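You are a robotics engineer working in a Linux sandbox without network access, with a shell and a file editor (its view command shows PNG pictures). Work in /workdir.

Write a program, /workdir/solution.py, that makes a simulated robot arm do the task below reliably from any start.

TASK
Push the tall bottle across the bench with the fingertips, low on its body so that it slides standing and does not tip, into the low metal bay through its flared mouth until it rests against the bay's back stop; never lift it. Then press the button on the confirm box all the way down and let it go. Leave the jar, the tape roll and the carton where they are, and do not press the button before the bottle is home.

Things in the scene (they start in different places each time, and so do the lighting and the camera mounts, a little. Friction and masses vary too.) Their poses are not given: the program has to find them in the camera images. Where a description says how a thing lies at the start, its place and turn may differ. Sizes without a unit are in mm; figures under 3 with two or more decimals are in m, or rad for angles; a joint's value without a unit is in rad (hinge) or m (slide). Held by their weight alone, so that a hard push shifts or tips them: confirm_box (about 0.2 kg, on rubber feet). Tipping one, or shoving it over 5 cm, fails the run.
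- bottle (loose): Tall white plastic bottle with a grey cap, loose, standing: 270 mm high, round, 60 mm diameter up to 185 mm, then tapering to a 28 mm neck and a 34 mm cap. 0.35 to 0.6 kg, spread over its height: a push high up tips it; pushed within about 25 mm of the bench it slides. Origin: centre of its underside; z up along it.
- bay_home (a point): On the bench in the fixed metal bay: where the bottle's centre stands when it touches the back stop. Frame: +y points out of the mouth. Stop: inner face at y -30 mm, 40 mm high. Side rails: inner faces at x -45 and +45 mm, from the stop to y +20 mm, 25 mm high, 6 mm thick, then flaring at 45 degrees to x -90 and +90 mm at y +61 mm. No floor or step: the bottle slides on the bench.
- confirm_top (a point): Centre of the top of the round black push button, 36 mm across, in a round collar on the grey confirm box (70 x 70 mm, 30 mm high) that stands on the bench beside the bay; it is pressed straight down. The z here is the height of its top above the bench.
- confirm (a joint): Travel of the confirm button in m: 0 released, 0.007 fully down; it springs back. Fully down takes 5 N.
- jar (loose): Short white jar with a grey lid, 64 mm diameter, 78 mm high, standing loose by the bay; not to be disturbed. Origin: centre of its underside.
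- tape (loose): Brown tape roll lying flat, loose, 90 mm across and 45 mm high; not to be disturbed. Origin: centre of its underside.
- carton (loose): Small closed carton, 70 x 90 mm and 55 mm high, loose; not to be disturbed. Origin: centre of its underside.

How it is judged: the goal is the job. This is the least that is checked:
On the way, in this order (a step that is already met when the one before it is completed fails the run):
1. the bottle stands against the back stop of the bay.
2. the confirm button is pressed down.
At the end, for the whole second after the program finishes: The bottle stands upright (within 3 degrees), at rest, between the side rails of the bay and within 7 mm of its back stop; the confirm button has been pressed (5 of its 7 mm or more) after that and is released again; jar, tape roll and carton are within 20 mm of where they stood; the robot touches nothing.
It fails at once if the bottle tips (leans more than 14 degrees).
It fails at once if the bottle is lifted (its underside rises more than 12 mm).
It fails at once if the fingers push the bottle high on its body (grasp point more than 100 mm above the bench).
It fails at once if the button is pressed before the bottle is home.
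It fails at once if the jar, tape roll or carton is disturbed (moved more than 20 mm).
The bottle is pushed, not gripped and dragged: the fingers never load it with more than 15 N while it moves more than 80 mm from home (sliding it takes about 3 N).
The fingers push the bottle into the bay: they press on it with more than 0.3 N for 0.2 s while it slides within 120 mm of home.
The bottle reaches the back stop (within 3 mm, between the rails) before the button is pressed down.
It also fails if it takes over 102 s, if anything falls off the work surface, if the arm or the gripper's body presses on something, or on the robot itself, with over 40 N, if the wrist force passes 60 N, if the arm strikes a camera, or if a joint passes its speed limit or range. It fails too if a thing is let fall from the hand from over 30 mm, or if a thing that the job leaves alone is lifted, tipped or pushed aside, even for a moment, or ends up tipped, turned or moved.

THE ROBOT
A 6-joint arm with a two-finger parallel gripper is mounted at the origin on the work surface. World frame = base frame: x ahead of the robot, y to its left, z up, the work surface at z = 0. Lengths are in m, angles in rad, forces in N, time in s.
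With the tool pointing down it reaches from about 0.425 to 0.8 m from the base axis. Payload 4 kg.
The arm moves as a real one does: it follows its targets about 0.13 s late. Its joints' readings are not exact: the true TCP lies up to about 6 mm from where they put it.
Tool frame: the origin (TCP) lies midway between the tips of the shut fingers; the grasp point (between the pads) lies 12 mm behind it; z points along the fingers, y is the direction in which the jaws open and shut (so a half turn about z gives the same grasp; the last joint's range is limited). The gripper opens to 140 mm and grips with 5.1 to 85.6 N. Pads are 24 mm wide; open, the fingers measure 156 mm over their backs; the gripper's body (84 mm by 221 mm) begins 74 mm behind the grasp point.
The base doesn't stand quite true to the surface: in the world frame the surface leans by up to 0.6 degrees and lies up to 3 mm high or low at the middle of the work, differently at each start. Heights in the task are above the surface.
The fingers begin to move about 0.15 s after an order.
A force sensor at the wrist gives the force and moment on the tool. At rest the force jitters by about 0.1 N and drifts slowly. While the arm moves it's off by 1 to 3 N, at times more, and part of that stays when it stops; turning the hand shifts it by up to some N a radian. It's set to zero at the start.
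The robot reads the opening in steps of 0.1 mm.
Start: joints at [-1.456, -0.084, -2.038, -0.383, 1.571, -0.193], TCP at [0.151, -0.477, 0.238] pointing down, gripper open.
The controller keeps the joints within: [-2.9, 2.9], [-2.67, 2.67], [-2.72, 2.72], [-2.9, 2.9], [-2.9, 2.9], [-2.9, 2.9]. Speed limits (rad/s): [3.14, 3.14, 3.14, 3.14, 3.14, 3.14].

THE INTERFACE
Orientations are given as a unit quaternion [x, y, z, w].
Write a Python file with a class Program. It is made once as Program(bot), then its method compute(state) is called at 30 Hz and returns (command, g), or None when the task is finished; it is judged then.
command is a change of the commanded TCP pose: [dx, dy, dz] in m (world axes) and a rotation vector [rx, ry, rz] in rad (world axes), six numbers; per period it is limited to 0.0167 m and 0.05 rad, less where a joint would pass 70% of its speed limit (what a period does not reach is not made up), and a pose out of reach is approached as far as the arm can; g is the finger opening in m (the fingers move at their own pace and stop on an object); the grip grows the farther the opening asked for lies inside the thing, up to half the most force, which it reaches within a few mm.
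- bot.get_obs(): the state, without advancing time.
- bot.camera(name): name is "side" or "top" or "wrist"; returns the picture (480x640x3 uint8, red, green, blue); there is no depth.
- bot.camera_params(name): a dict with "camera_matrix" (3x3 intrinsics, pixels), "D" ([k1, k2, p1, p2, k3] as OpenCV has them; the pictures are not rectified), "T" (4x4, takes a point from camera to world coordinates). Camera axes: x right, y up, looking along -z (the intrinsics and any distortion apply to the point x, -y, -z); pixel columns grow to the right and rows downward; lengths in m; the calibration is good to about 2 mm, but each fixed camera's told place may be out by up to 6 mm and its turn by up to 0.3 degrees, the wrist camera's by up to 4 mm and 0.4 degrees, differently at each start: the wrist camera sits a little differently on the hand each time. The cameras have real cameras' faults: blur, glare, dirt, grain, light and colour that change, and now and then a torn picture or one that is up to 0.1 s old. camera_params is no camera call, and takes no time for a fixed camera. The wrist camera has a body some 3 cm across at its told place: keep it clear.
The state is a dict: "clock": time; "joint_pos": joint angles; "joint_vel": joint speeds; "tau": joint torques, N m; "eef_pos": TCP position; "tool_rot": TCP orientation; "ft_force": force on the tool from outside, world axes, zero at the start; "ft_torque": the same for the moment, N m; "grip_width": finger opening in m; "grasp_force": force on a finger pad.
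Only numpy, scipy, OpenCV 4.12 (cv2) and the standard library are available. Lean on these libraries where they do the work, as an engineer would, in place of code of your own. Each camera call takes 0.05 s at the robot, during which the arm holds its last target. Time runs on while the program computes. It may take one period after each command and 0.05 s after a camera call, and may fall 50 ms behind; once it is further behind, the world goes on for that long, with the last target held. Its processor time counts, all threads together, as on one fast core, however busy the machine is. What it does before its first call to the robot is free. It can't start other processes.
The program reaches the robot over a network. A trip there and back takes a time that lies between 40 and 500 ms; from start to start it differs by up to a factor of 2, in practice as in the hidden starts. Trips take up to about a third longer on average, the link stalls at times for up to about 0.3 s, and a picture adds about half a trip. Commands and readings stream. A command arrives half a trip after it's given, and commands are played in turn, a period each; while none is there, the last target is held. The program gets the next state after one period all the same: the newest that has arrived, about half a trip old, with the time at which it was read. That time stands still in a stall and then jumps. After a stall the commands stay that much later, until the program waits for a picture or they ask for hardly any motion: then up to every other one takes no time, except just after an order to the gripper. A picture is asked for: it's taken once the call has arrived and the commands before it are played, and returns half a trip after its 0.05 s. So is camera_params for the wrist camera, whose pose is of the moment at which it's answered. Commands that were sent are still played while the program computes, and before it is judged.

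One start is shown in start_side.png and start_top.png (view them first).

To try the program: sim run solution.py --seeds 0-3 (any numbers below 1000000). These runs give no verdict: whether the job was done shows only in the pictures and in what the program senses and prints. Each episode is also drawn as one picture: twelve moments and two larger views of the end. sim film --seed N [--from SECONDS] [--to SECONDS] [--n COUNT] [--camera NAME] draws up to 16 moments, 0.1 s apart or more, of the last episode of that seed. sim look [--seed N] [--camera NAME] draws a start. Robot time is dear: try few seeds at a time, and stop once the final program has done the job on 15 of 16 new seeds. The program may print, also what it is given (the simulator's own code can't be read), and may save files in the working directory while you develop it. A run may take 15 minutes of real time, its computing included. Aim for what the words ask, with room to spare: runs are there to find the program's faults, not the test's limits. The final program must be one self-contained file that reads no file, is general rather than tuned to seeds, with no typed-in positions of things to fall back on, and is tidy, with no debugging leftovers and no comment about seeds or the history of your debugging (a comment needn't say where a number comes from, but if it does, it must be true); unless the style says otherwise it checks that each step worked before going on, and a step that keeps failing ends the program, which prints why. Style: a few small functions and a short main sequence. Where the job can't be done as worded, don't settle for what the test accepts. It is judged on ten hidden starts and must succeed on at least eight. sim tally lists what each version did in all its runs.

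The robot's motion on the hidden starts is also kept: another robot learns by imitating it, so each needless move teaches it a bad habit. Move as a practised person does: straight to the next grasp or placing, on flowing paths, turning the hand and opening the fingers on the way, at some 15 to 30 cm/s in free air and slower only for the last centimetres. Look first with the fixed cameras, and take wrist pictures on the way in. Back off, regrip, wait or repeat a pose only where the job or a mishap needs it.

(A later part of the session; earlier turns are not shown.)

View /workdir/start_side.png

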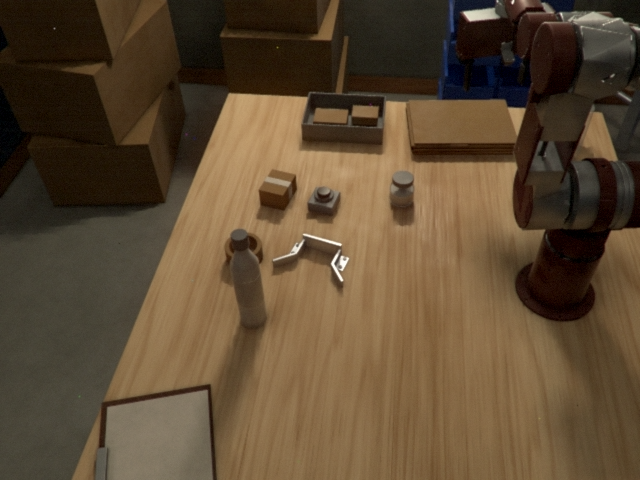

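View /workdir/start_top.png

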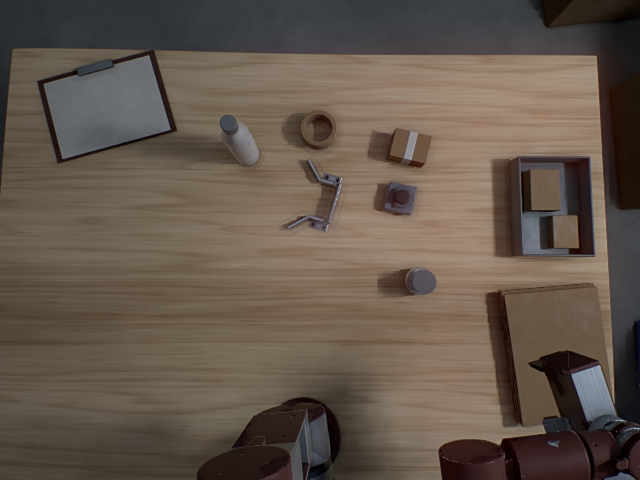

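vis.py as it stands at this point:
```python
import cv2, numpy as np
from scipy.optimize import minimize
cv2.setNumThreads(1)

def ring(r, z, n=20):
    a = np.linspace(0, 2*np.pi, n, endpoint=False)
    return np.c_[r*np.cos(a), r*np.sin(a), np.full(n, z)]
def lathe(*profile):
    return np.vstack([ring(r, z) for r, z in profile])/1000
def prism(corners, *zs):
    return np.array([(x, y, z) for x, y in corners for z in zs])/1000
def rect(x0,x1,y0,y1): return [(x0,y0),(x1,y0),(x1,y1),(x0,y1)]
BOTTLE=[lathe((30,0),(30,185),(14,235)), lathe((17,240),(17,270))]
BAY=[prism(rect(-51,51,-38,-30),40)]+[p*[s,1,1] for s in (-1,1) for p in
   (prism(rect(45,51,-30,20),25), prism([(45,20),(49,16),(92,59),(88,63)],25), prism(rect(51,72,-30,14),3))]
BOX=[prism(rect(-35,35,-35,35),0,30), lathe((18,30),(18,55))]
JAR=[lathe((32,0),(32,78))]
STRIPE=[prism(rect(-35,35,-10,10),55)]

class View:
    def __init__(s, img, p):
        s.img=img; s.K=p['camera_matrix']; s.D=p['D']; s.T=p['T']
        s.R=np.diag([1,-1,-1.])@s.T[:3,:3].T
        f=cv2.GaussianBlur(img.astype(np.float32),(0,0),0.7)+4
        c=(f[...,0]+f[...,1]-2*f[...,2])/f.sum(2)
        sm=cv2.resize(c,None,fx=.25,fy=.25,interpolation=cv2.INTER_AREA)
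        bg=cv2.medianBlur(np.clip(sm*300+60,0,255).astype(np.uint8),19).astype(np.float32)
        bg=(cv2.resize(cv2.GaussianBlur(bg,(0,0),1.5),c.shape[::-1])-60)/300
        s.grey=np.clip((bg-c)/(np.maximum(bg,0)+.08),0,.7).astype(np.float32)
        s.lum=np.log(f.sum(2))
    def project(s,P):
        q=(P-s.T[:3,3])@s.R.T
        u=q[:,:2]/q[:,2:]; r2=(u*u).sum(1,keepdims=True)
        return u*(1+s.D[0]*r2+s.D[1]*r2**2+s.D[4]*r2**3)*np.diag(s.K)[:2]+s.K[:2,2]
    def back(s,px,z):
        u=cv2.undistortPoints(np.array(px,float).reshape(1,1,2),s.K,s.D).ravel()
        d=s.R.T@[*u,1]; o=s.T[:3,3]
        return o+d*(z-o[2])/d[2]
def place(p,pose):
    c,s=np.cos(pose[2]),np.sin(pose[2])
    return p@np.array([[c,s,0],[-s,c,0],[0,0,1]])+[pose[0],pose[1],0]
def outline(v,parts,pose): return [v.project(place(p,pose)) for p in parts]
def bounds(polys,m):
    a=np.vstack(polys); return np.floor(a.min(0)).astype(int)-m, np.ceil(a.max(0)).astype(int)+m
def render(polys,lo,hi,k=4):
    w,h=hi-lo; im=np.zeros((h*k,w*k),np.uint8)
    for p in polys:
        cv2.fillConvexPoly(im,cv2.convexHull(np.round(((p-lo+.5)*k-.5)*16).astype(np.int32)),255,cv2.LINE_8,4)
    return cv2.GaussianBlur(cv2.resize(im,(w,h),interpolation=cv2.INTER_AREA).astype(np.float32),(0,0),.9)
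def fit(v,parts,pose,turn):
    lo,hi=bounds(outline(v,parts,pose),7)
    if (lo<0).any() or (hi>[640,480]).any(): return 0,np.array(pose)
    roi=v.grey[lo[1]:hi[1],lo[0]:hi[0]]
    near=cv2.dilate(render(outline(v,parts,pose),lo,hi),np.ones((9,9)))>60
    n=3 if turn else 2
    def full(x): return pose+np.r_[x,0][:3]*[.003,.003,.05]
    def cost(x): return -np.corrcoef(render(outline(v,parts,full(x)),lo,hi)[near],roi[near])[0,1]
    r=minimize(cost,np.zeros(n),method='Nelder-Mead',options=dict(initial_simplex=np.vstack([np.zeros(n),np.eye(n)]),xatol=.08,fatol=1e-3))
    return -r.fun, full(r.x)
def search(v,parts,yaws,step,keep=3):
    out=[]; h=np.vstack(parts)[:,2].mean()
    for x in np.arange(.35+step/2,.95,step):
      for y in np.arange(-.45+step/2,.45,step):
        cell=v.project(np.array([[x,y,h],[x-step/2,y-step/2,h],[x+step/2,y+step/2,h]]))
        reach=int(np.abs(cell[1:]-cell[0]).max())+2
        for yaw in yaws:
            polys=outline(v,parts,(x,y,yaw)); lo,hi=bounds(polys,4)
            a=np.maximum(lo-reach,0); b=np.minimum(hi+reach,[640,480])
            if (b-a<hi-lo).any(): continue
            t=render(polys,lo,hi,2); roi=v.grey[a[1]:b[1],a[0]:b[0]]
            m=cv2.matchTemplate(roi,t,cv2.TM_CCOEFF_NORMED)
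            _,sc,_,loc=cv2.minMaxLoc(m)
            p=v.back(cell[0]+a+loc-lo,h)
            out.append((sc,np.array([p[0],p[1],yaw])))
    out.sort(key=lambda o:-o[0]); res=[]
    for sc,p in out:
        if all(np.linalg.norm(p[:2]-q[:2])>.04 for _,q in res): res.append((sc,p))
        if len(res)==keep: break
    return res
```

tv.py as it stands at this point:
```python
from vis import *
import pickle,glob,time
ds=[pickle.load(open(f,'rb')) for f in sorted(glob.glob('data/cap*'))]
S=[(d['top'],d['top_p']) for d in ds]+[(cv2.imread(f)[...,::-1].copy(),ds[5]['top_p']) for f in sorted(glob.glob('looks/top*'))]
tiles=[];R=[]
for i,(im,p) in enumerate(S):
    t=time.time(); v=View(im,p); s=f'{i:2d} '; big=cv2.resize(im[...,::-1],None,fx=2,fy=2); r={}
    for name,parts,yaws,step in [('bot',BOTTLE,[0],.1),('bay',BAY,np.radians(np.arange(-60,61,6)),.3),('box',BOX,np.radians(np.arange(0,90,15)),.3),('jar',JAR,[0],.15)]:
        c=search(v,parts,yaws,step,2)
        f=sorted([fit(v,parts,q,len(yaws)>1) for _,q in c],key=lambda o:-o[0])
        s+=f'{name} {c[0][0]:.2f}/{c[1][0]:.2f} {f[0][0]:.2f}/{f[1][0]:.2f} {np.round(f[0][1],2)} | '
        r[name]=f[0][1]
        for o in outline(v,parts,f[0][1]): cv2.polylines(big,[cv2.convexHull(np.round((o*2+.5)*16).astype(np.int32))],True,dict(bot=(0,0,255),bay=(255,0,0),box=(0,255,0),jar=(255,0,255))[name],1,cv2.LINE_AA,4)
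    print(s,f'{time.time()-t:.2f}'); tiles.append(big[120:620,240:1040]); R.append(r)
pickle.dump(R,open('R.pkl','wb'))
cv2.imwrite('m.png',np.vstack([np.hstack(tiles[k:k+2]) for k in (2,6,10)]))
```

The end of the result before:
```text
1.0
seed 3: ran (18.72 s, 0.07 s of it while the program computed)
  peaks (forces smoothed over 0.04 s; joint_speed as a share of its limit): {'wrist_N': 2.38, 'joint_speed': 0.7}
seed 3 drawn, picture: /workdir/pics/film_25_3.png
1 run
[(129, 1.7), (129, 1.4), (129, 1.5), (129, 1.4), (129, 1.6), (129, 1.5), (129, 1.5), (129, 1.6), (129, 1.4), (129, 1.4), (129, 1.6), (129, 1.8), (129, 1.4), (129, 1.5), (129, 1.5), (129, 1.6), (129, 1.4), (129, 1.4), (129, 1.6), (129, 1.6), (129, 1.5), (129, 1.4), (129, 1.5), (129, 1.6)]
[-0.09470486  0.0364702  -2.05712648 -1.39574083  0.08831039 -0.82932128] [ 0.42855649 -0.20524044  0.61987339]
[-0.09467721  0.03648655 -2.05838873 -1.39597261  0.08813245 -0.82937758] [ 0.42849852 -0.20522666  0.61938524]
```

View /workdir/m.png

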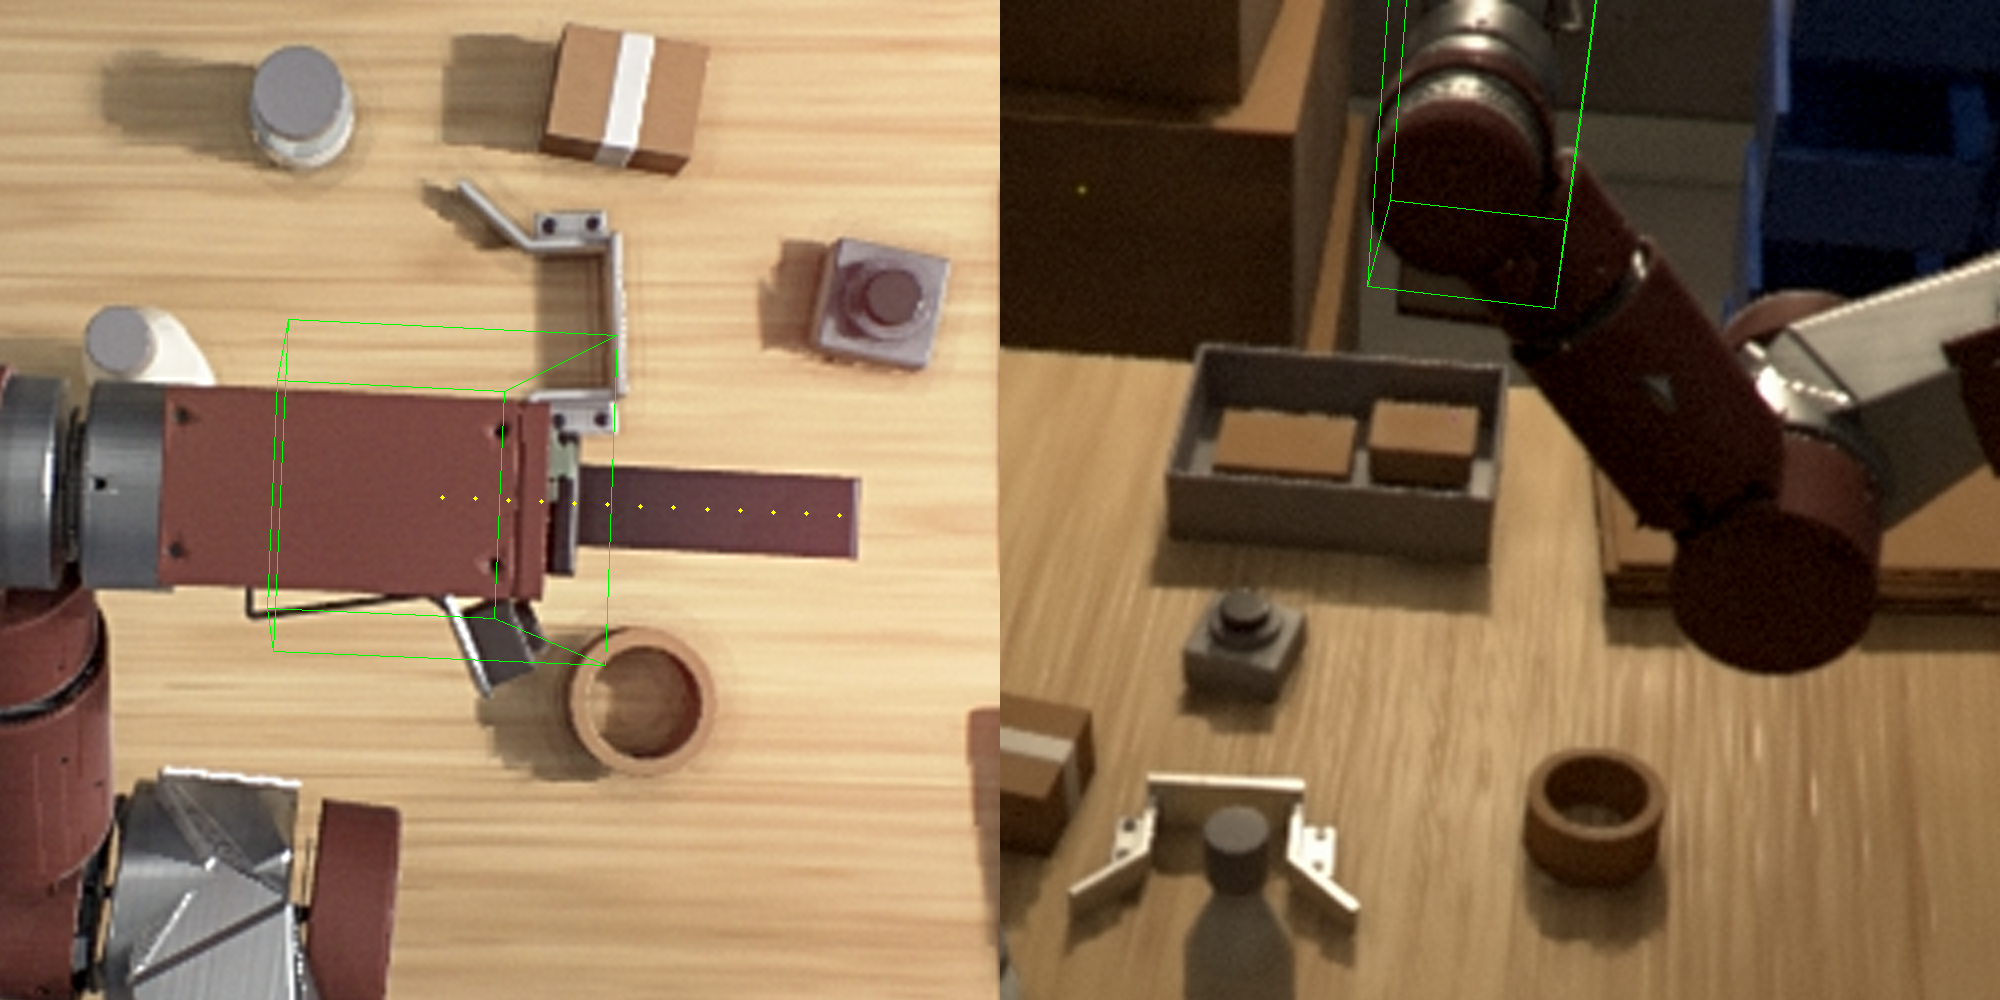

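```bash
cd /workdir; cat > part1.py <<'E'
"""Push a tall bottle into its bay with the fingertips, then press the confirm button.

The top camera finds the things by matching their drawn shapes. The hand leans back from
the bottle and cradles its foot between the half-open fingertips, along a curve planned
to clear the rails, the clutter and the arm's limits. The back stop and the button are
found by touch.
"""
from collections import namedtuple

import cv2
import numpy as np
from scipy.interpolate import BPoly, make_interp_spline
from scipy.optimize import least_squares, minimize
from scipy.spatial.transform import Rotation, Slerp

cv2.setNumThreads(1)


class Failure(Exception):
    """A step did not work; the message says why."""


# ---------------------------------------------------------------- shapes of the things

def lathe(*profile):
    """Points (m) on a round solid with the given (radius, height) pairs in mm."""
    turn = np.linspace(0, 2 * np.pi, 20, endpoint=False)
    return np.array([(r * np.cos(a), r * np.sin(a), z) for r, z in profile for a in turn]) / 1000


def prism(corners, *heights):
    """Points (m) on a prism with the given corners and heights in mm."""
    return np.array([(x, y, z) for x, y in corners for z in heights]) / 1000


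def block(x0, x1, y0, y1, *heights):
    return prism([(x0, y0), (x1, y0), (x1, y1), (x0, y1)], *heights)


# parts: convex solids as (points, (greyness, darkness) against the wood), drawn in order;
# turns: the turns to try, in degrees; cell: how far one drawing holds as the view changes.
Shape = namedtuple("Shape", "parts turns cell")
RAIL = [block(45, 51, -30, 20, 25), prism([(45, 20), (49, 16), (92, 59), (88, 63)], 25),
        block(51, 72, -30, 14, 3)]
BAY = Shape([(part, (1, 0)) for part in
             [block(-51, 51, -38, -30, 40)] + RAIL + [part * (-1, 1, 1) for part in RAIL]],
            range(-60, 61, 6), 0.5)
BOTTLE = Shape([(lathe((30, 0), (30, 185), (14, 235)), (.7, 0)),
                (lathe((17, 240), (17, 270)), (1, 0))], [0], 0.1)
BOX = Shape([(block(-35, 35, -35, 35, 0, 30), (1, .6)), (lathe((18, 40), (18, 50)), (1, 1.3))],
            range(0, 90, 15), 0.5)
JAR = Shape([(lathe((32, 0), (32, 60)), (.7, 0)), (lathe((29, 65), (29, 78)), (1, .35))], [0], 0.17)
CARTON = Shape([(block(-45, 45, -35, 35, 0, 55), (0, .45)), (block(-10, 10, -35, 35, 55), (1, 0))],
               range(0, 180, 15), 0.5)
TAPE = Shape([(lathe((45, 0), (45, 45)), (0, .5)), (lathe((33, 45)), (0, .9))], [0], 0.25)
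SEARCH_AREA = (0.3, 0.85), (-0.5, 0.45)   # x and y range of the bench in front of the arm


# ---------------------------------------------------------------- vision

def surroundings(image):
    """What the bench around each pixel looks like: a wide median."""
    small = cv2.resize(image, None, fx=.25, fy=.25, interpolation=cv2.INTER_AREA)
    low, span = small.min(), np.ptp(small) / 255 + 1e-9
    median = cv2.medianBlur(np.rint((small - low) / span).astype(np.uint8), 19)
    return cv2.resize(cv2.GaussianBlur(median * span + low, (0, 0), 1.5), image.shape[::-1])


class View:
    """A picture, as greyness and darkness against the wood, and its camera."""

    def __init__(self, picture, params):
        self.K, self.D, self.origin = params["camera_matrix"], params["D"], params["T"][:3, 3]
        self.axes = params["T"][:3, :3] * (1, -1, -1)
        rgb = cv2.GaussianBlur(picture.astype(np.float32), (0, 0), .7) + 4
        light = rgb.sum(axis=2)
        warmth, level = 1 - 3 * rgb[..., 2] / light, np.log(light)
        wood = surroundings(warmth)
        grey = np.clip((wood - warmth) / (np.maximum(wood, 0) + .08), 0, .7)
        dark = .6 * np.clip(surroundings(level) - level, 0, 1.3)
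        self.cues = np.dstack([grey, dark]).astype(np.float32)
        self.size = np.array(light.shape[::-1])

    def project(self, points):
        local = (points - self.origin) @ self.axes
        flat = local[:, :2] / local[:, 2:]
        r2 = (flat ** 2).sum(axis=1, keepdims=True)
        return flat * (1 + self.D[0] * r2 + self.D[1] * r2 ** 2) * np.diag(self.K)[:2] + self.K[:2, 2]

    def on_plane(self, pixel, height):
        ray = self.axes @ np.append(cv2.undistortPoints(pixel.reshape(1, 1, 2), self.K, self.D), 1)
        return (self.origin + ray * (height - self.origin[2]) / ray[2])[:2]

    def outline(self, shape, pose):
        """Pixel positions of each part's points with the shape at pose (x, y, turn)."""
        c, s = np.cos(pose[2]), np.sin(pose[2])
        turn = np.array([[c, s, 0], [-s, c, 0], [0, 0, 1]])
        return [self.project(points @ turn + (*pose[:2], 0)) for points, _ in shape.parts]

    def window(self, shape, low, high):
        """The cues that the shape shows, within a pixel box."""
        return self.cues[low[1]:high[1], low[0]:high[0], :len(shades(shape)[0])]


def shades(shape):
    """Each part's cues; darkness is left out for a shape that has none."""
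    values = np.array([shade for _, shade in shape.parts], float)
    return values if values[:, 1].any() else values[:, :1]


def extent(outline, border):
    pixels = np.vstack(outline)
    return pixels.min(axis=0).astype(int) - border, pixels.max(axis=0).astype(int) + 2 + border


def draw(shape, outline, low, high, fine=3):
    """The cues that the shape would give within a pixel box."""
    width, height = high - low
    canvas = np.zeros((height * fine, width * fine, len(shades(shape)[0])), np.float32)
    for pixels, shade in zip(outline, shades(shape)):
        corners = np.rint(((pixels - low + .5) * fine - .5) * 16).astype(np.int32)
        cv2.fillConvexPoly(canvas, cv2.convexHull(corners), tuple(shade), shift=4)
    small = cv2.resize(canvas, (width, height), interpolation=cv2.INTER_AREA)
    return np.atleast_3d(cv2.GaussianBlur(small, (0, 0), .9))


def refine(view, shape, pose, border=6):
    """(correlation, pose) of the best match near a rough pose."""
    low, high = np.clip(extent(view.outline(shape, pose), border), 0, view.size)
    if min(high - low) < 2 * border:
        return 0., pose
    seen, free = view.window(shape, low, high), 2 + (len(shape.turns) > 1)

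    def moved(step):
        return pose + np.append(step, 0)[:3] * (.003, .003, .05)

    def mismatch(step):
        drawn = draw(shape, view.outline(shape, moved(step)), low, high)
        return -cv2.matchTemplate(seen, drawn, cv2.TM_CCOEFF_NORMED).item()

    best = minimize(mismatch, np.zeros(free), method="Nelder-Mead", options=dict(
        initial_simplex=np.eye(free + 1, free, -1), xatol=.1, fatol=1e-3, maxfev=80))
    return -best.fun, moved(best.x)


def search(view, shape):
    """(correlation, rough pose) of the best match anywhere in the search area."""
    height = np.vstack([points for points, _ in shape.parts])[:, 2].mean()
    edges = [np.linspace(a, b, round((b - a) / shape.cell) + 1) for a, b in SEARCH_AREA]
    best = -1, None
    for xs, ys in ((xs, ys) for xs in zip(edges[0], edges[0][1:]) for ys in zip(edges[1], edges[1][1:])):
        centre = np.mean(xs), np.mean(ys)
        middle, *corners = view.project(np.array([(*xy, height) for xy in (centre, *zip(xs, ys))]))
        slack = np.abs(corners - middle).max(axis=0).astype(int) + 2
        for turn in np.radians(shape.turns):
            outline = view.outline(shape, (*centre, turn))
            low, high = extent(outline, 5)
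            start, end = np.clip((low - slack, high + slack), 0, view.size)
            if np.any(end - start < high - low):
                continue
            drawn, seen = draw(shape, outline, low, high), view.window(shape, start, end)
            # Blank wood can correlate by chance, so the match must have some contrast too.
            contrast = cv2.matchTemplate(seen, drawn, cv2.TM_CCOEFF) / (drawn.size * drawn.var())
            scores = cv2.matchTemplate(seen, drawn, cv2.TM_CCOEFF_NORMED) * (contrast > .1)
            _, score, _, spot = cv2.minMaxLoc(scores)
            if score > best[0]:
                best = score, np.append(view.on_plane(middle + start + spot - low, height), turn)
    return best


def find(view, shape):
    """(correlation, pose) of a shape, which is then wiped from the view so it is matched once."""
    score, pose = refine(view, shape, search(view, shape)[1])
    for pixels in view.outline(shape, pose):
        cv2.fillConvexPoly(view.cues, cv2.convexHull(np.rint(pixels).astype(np.int32)), (0, 0))
    return score, pose
E
cat > tv.py <<'E'
from part1 import *
import pickle,glob,time
ds=[pickle.load(open(f,'rb')) for f in sorted(glob.glob('data/c?p*'))]
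S=[(d['top'],d['top_p']) for d in ds]+[(cv2.imread(f)[...,::-1].copy(),ds[5]['top_p']) for f in sorted(glob.glob('looks/top*'))]
tiles=[];R=[];SC=[]
for i,(im,p) in enumerate(S):
    t=time.time(); v=View(im,p); s=f'{i:2d} '; big=im[...,::-1].copy(); r={}; sc_=[]
    for name,sh,col in [('bay',BAY,(255,0,0)),('bottle',BOTTLE,(0,0,255)),('box',BOX,(0,255,0)),('jar',JAR,(255,0,255)),('carton',CARTON,(0,255,255)),('tape',TAPE,(255,255,0))]:
        t1=time.time(); sc,pose=find(v,sh); t1=time.time()-t1; t2=time.time(); s2=search(v,sh)[0]; t+=time.time()-t2
        s+=f'{name} {sc:.2f}/{s2:.2f} {t1:.2f}| '; r[name]=pose; sc_.append((sc,s2))
        for o in v.outline(sh,pose): cv2.polylines(big,[cv2.convexHull(np.round(o*16).astype(np.int32))],True,col,1,cv2.LINE_AA,4)
    if i<3: print(s,f'{time.time()-t:.2f}')
    cv2.putText(big,str(i),(140,330),0,.7,(255,255,255),2); tiles.append(big[50:340,130:530]); R.append(r); SC.append(sc_)
SC=np.array(SC); np.set_printoptions(precision=2)
for k in range(6):
    o=np.argsort(SC[:,k,0]-SC[:,k,1])[:5]; print(k,'min',SC[:,k,0].min(),[(int(j),*SC[j,k].round(2).tolist()) for j in o])
pickle.dump(R,open('R.pkl','wb'))
for n,a in (('m.png',0),('m2.png',35)): cv2.imwrite(n,np.vstack([np.hstack(tiles[k:k+5]) for k in range(a,a+35,5)]))
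E
python3 tv.py
```

View /workdir/m.png

View /workdir/m2.png

```text
 0 bay 0.96/0.58 0.35| bottle 0.96/0.82 0.15| box 0.86/0.69 0.30| jar 0.86/0.46 0.12| carton 0.77/0.48 0.51| tape 0.81/0.65 0.10|  1.60
 1 bay 0.95/0.56 0.37| bottle 0.96/0.72 0.16| box 0.79/0.71 0.29| jar 0.89/0.46 0.13| carton 0.80/0.47 0.56| tape 0.72/0.70 0.12|  1.66
 2 bay 0.95/0.55 0.38| bottle 0.94/0.80 0.16| box 0.74/0.67 0.29| jar 0.90/0.47 0.13| carton 0.78/0.48 0.49| tape 0.83/0.73 0.09|  1.57
0 min 0.6919386386871338 [(10, 0.69, 0.57), (25, 0.86, 0.58), (19, 0.86, 0.57), (53, 0.87, 0.57), (11, 0.85, 0.53)]
1 min 0.8322190046310425 [(44, 0.85, 0.76), (47, 0.94, 0.84), (27, 0.88, 0.79), (18, 0.85, 0.76), (26, 0.86, 0.76)]
2 min 0.6483517289161682 [(57, 0.73, 0.7), (43, 0.8, 0.76), (34, 0.68, 0.63), (68, 0.74, 0.69), (9, 0.75, 0.7)]
3 min 0.49428293108940125 [(25, 0.49, 0.45), (19, 0.5, 0.45), (34, 0.62, 0.44), (33, 0.66, 0.43), (11, 0.84, 0.6)]
4 min 0.4567251205444336 [(10, 0.48, 0.54), (19, 0.46, 0.52), (25, 0.47, 0.49), (8, 0.53, 0.47), (21, 0.53, 0.47)]
5 min 0.49022579193115234 [(57, 0.7, 0.76), (21, 0.67, 0.71), (64, 0.69, 0.71), (50, 0.79, 0.79), (29, 0.77, 0.76)]
```

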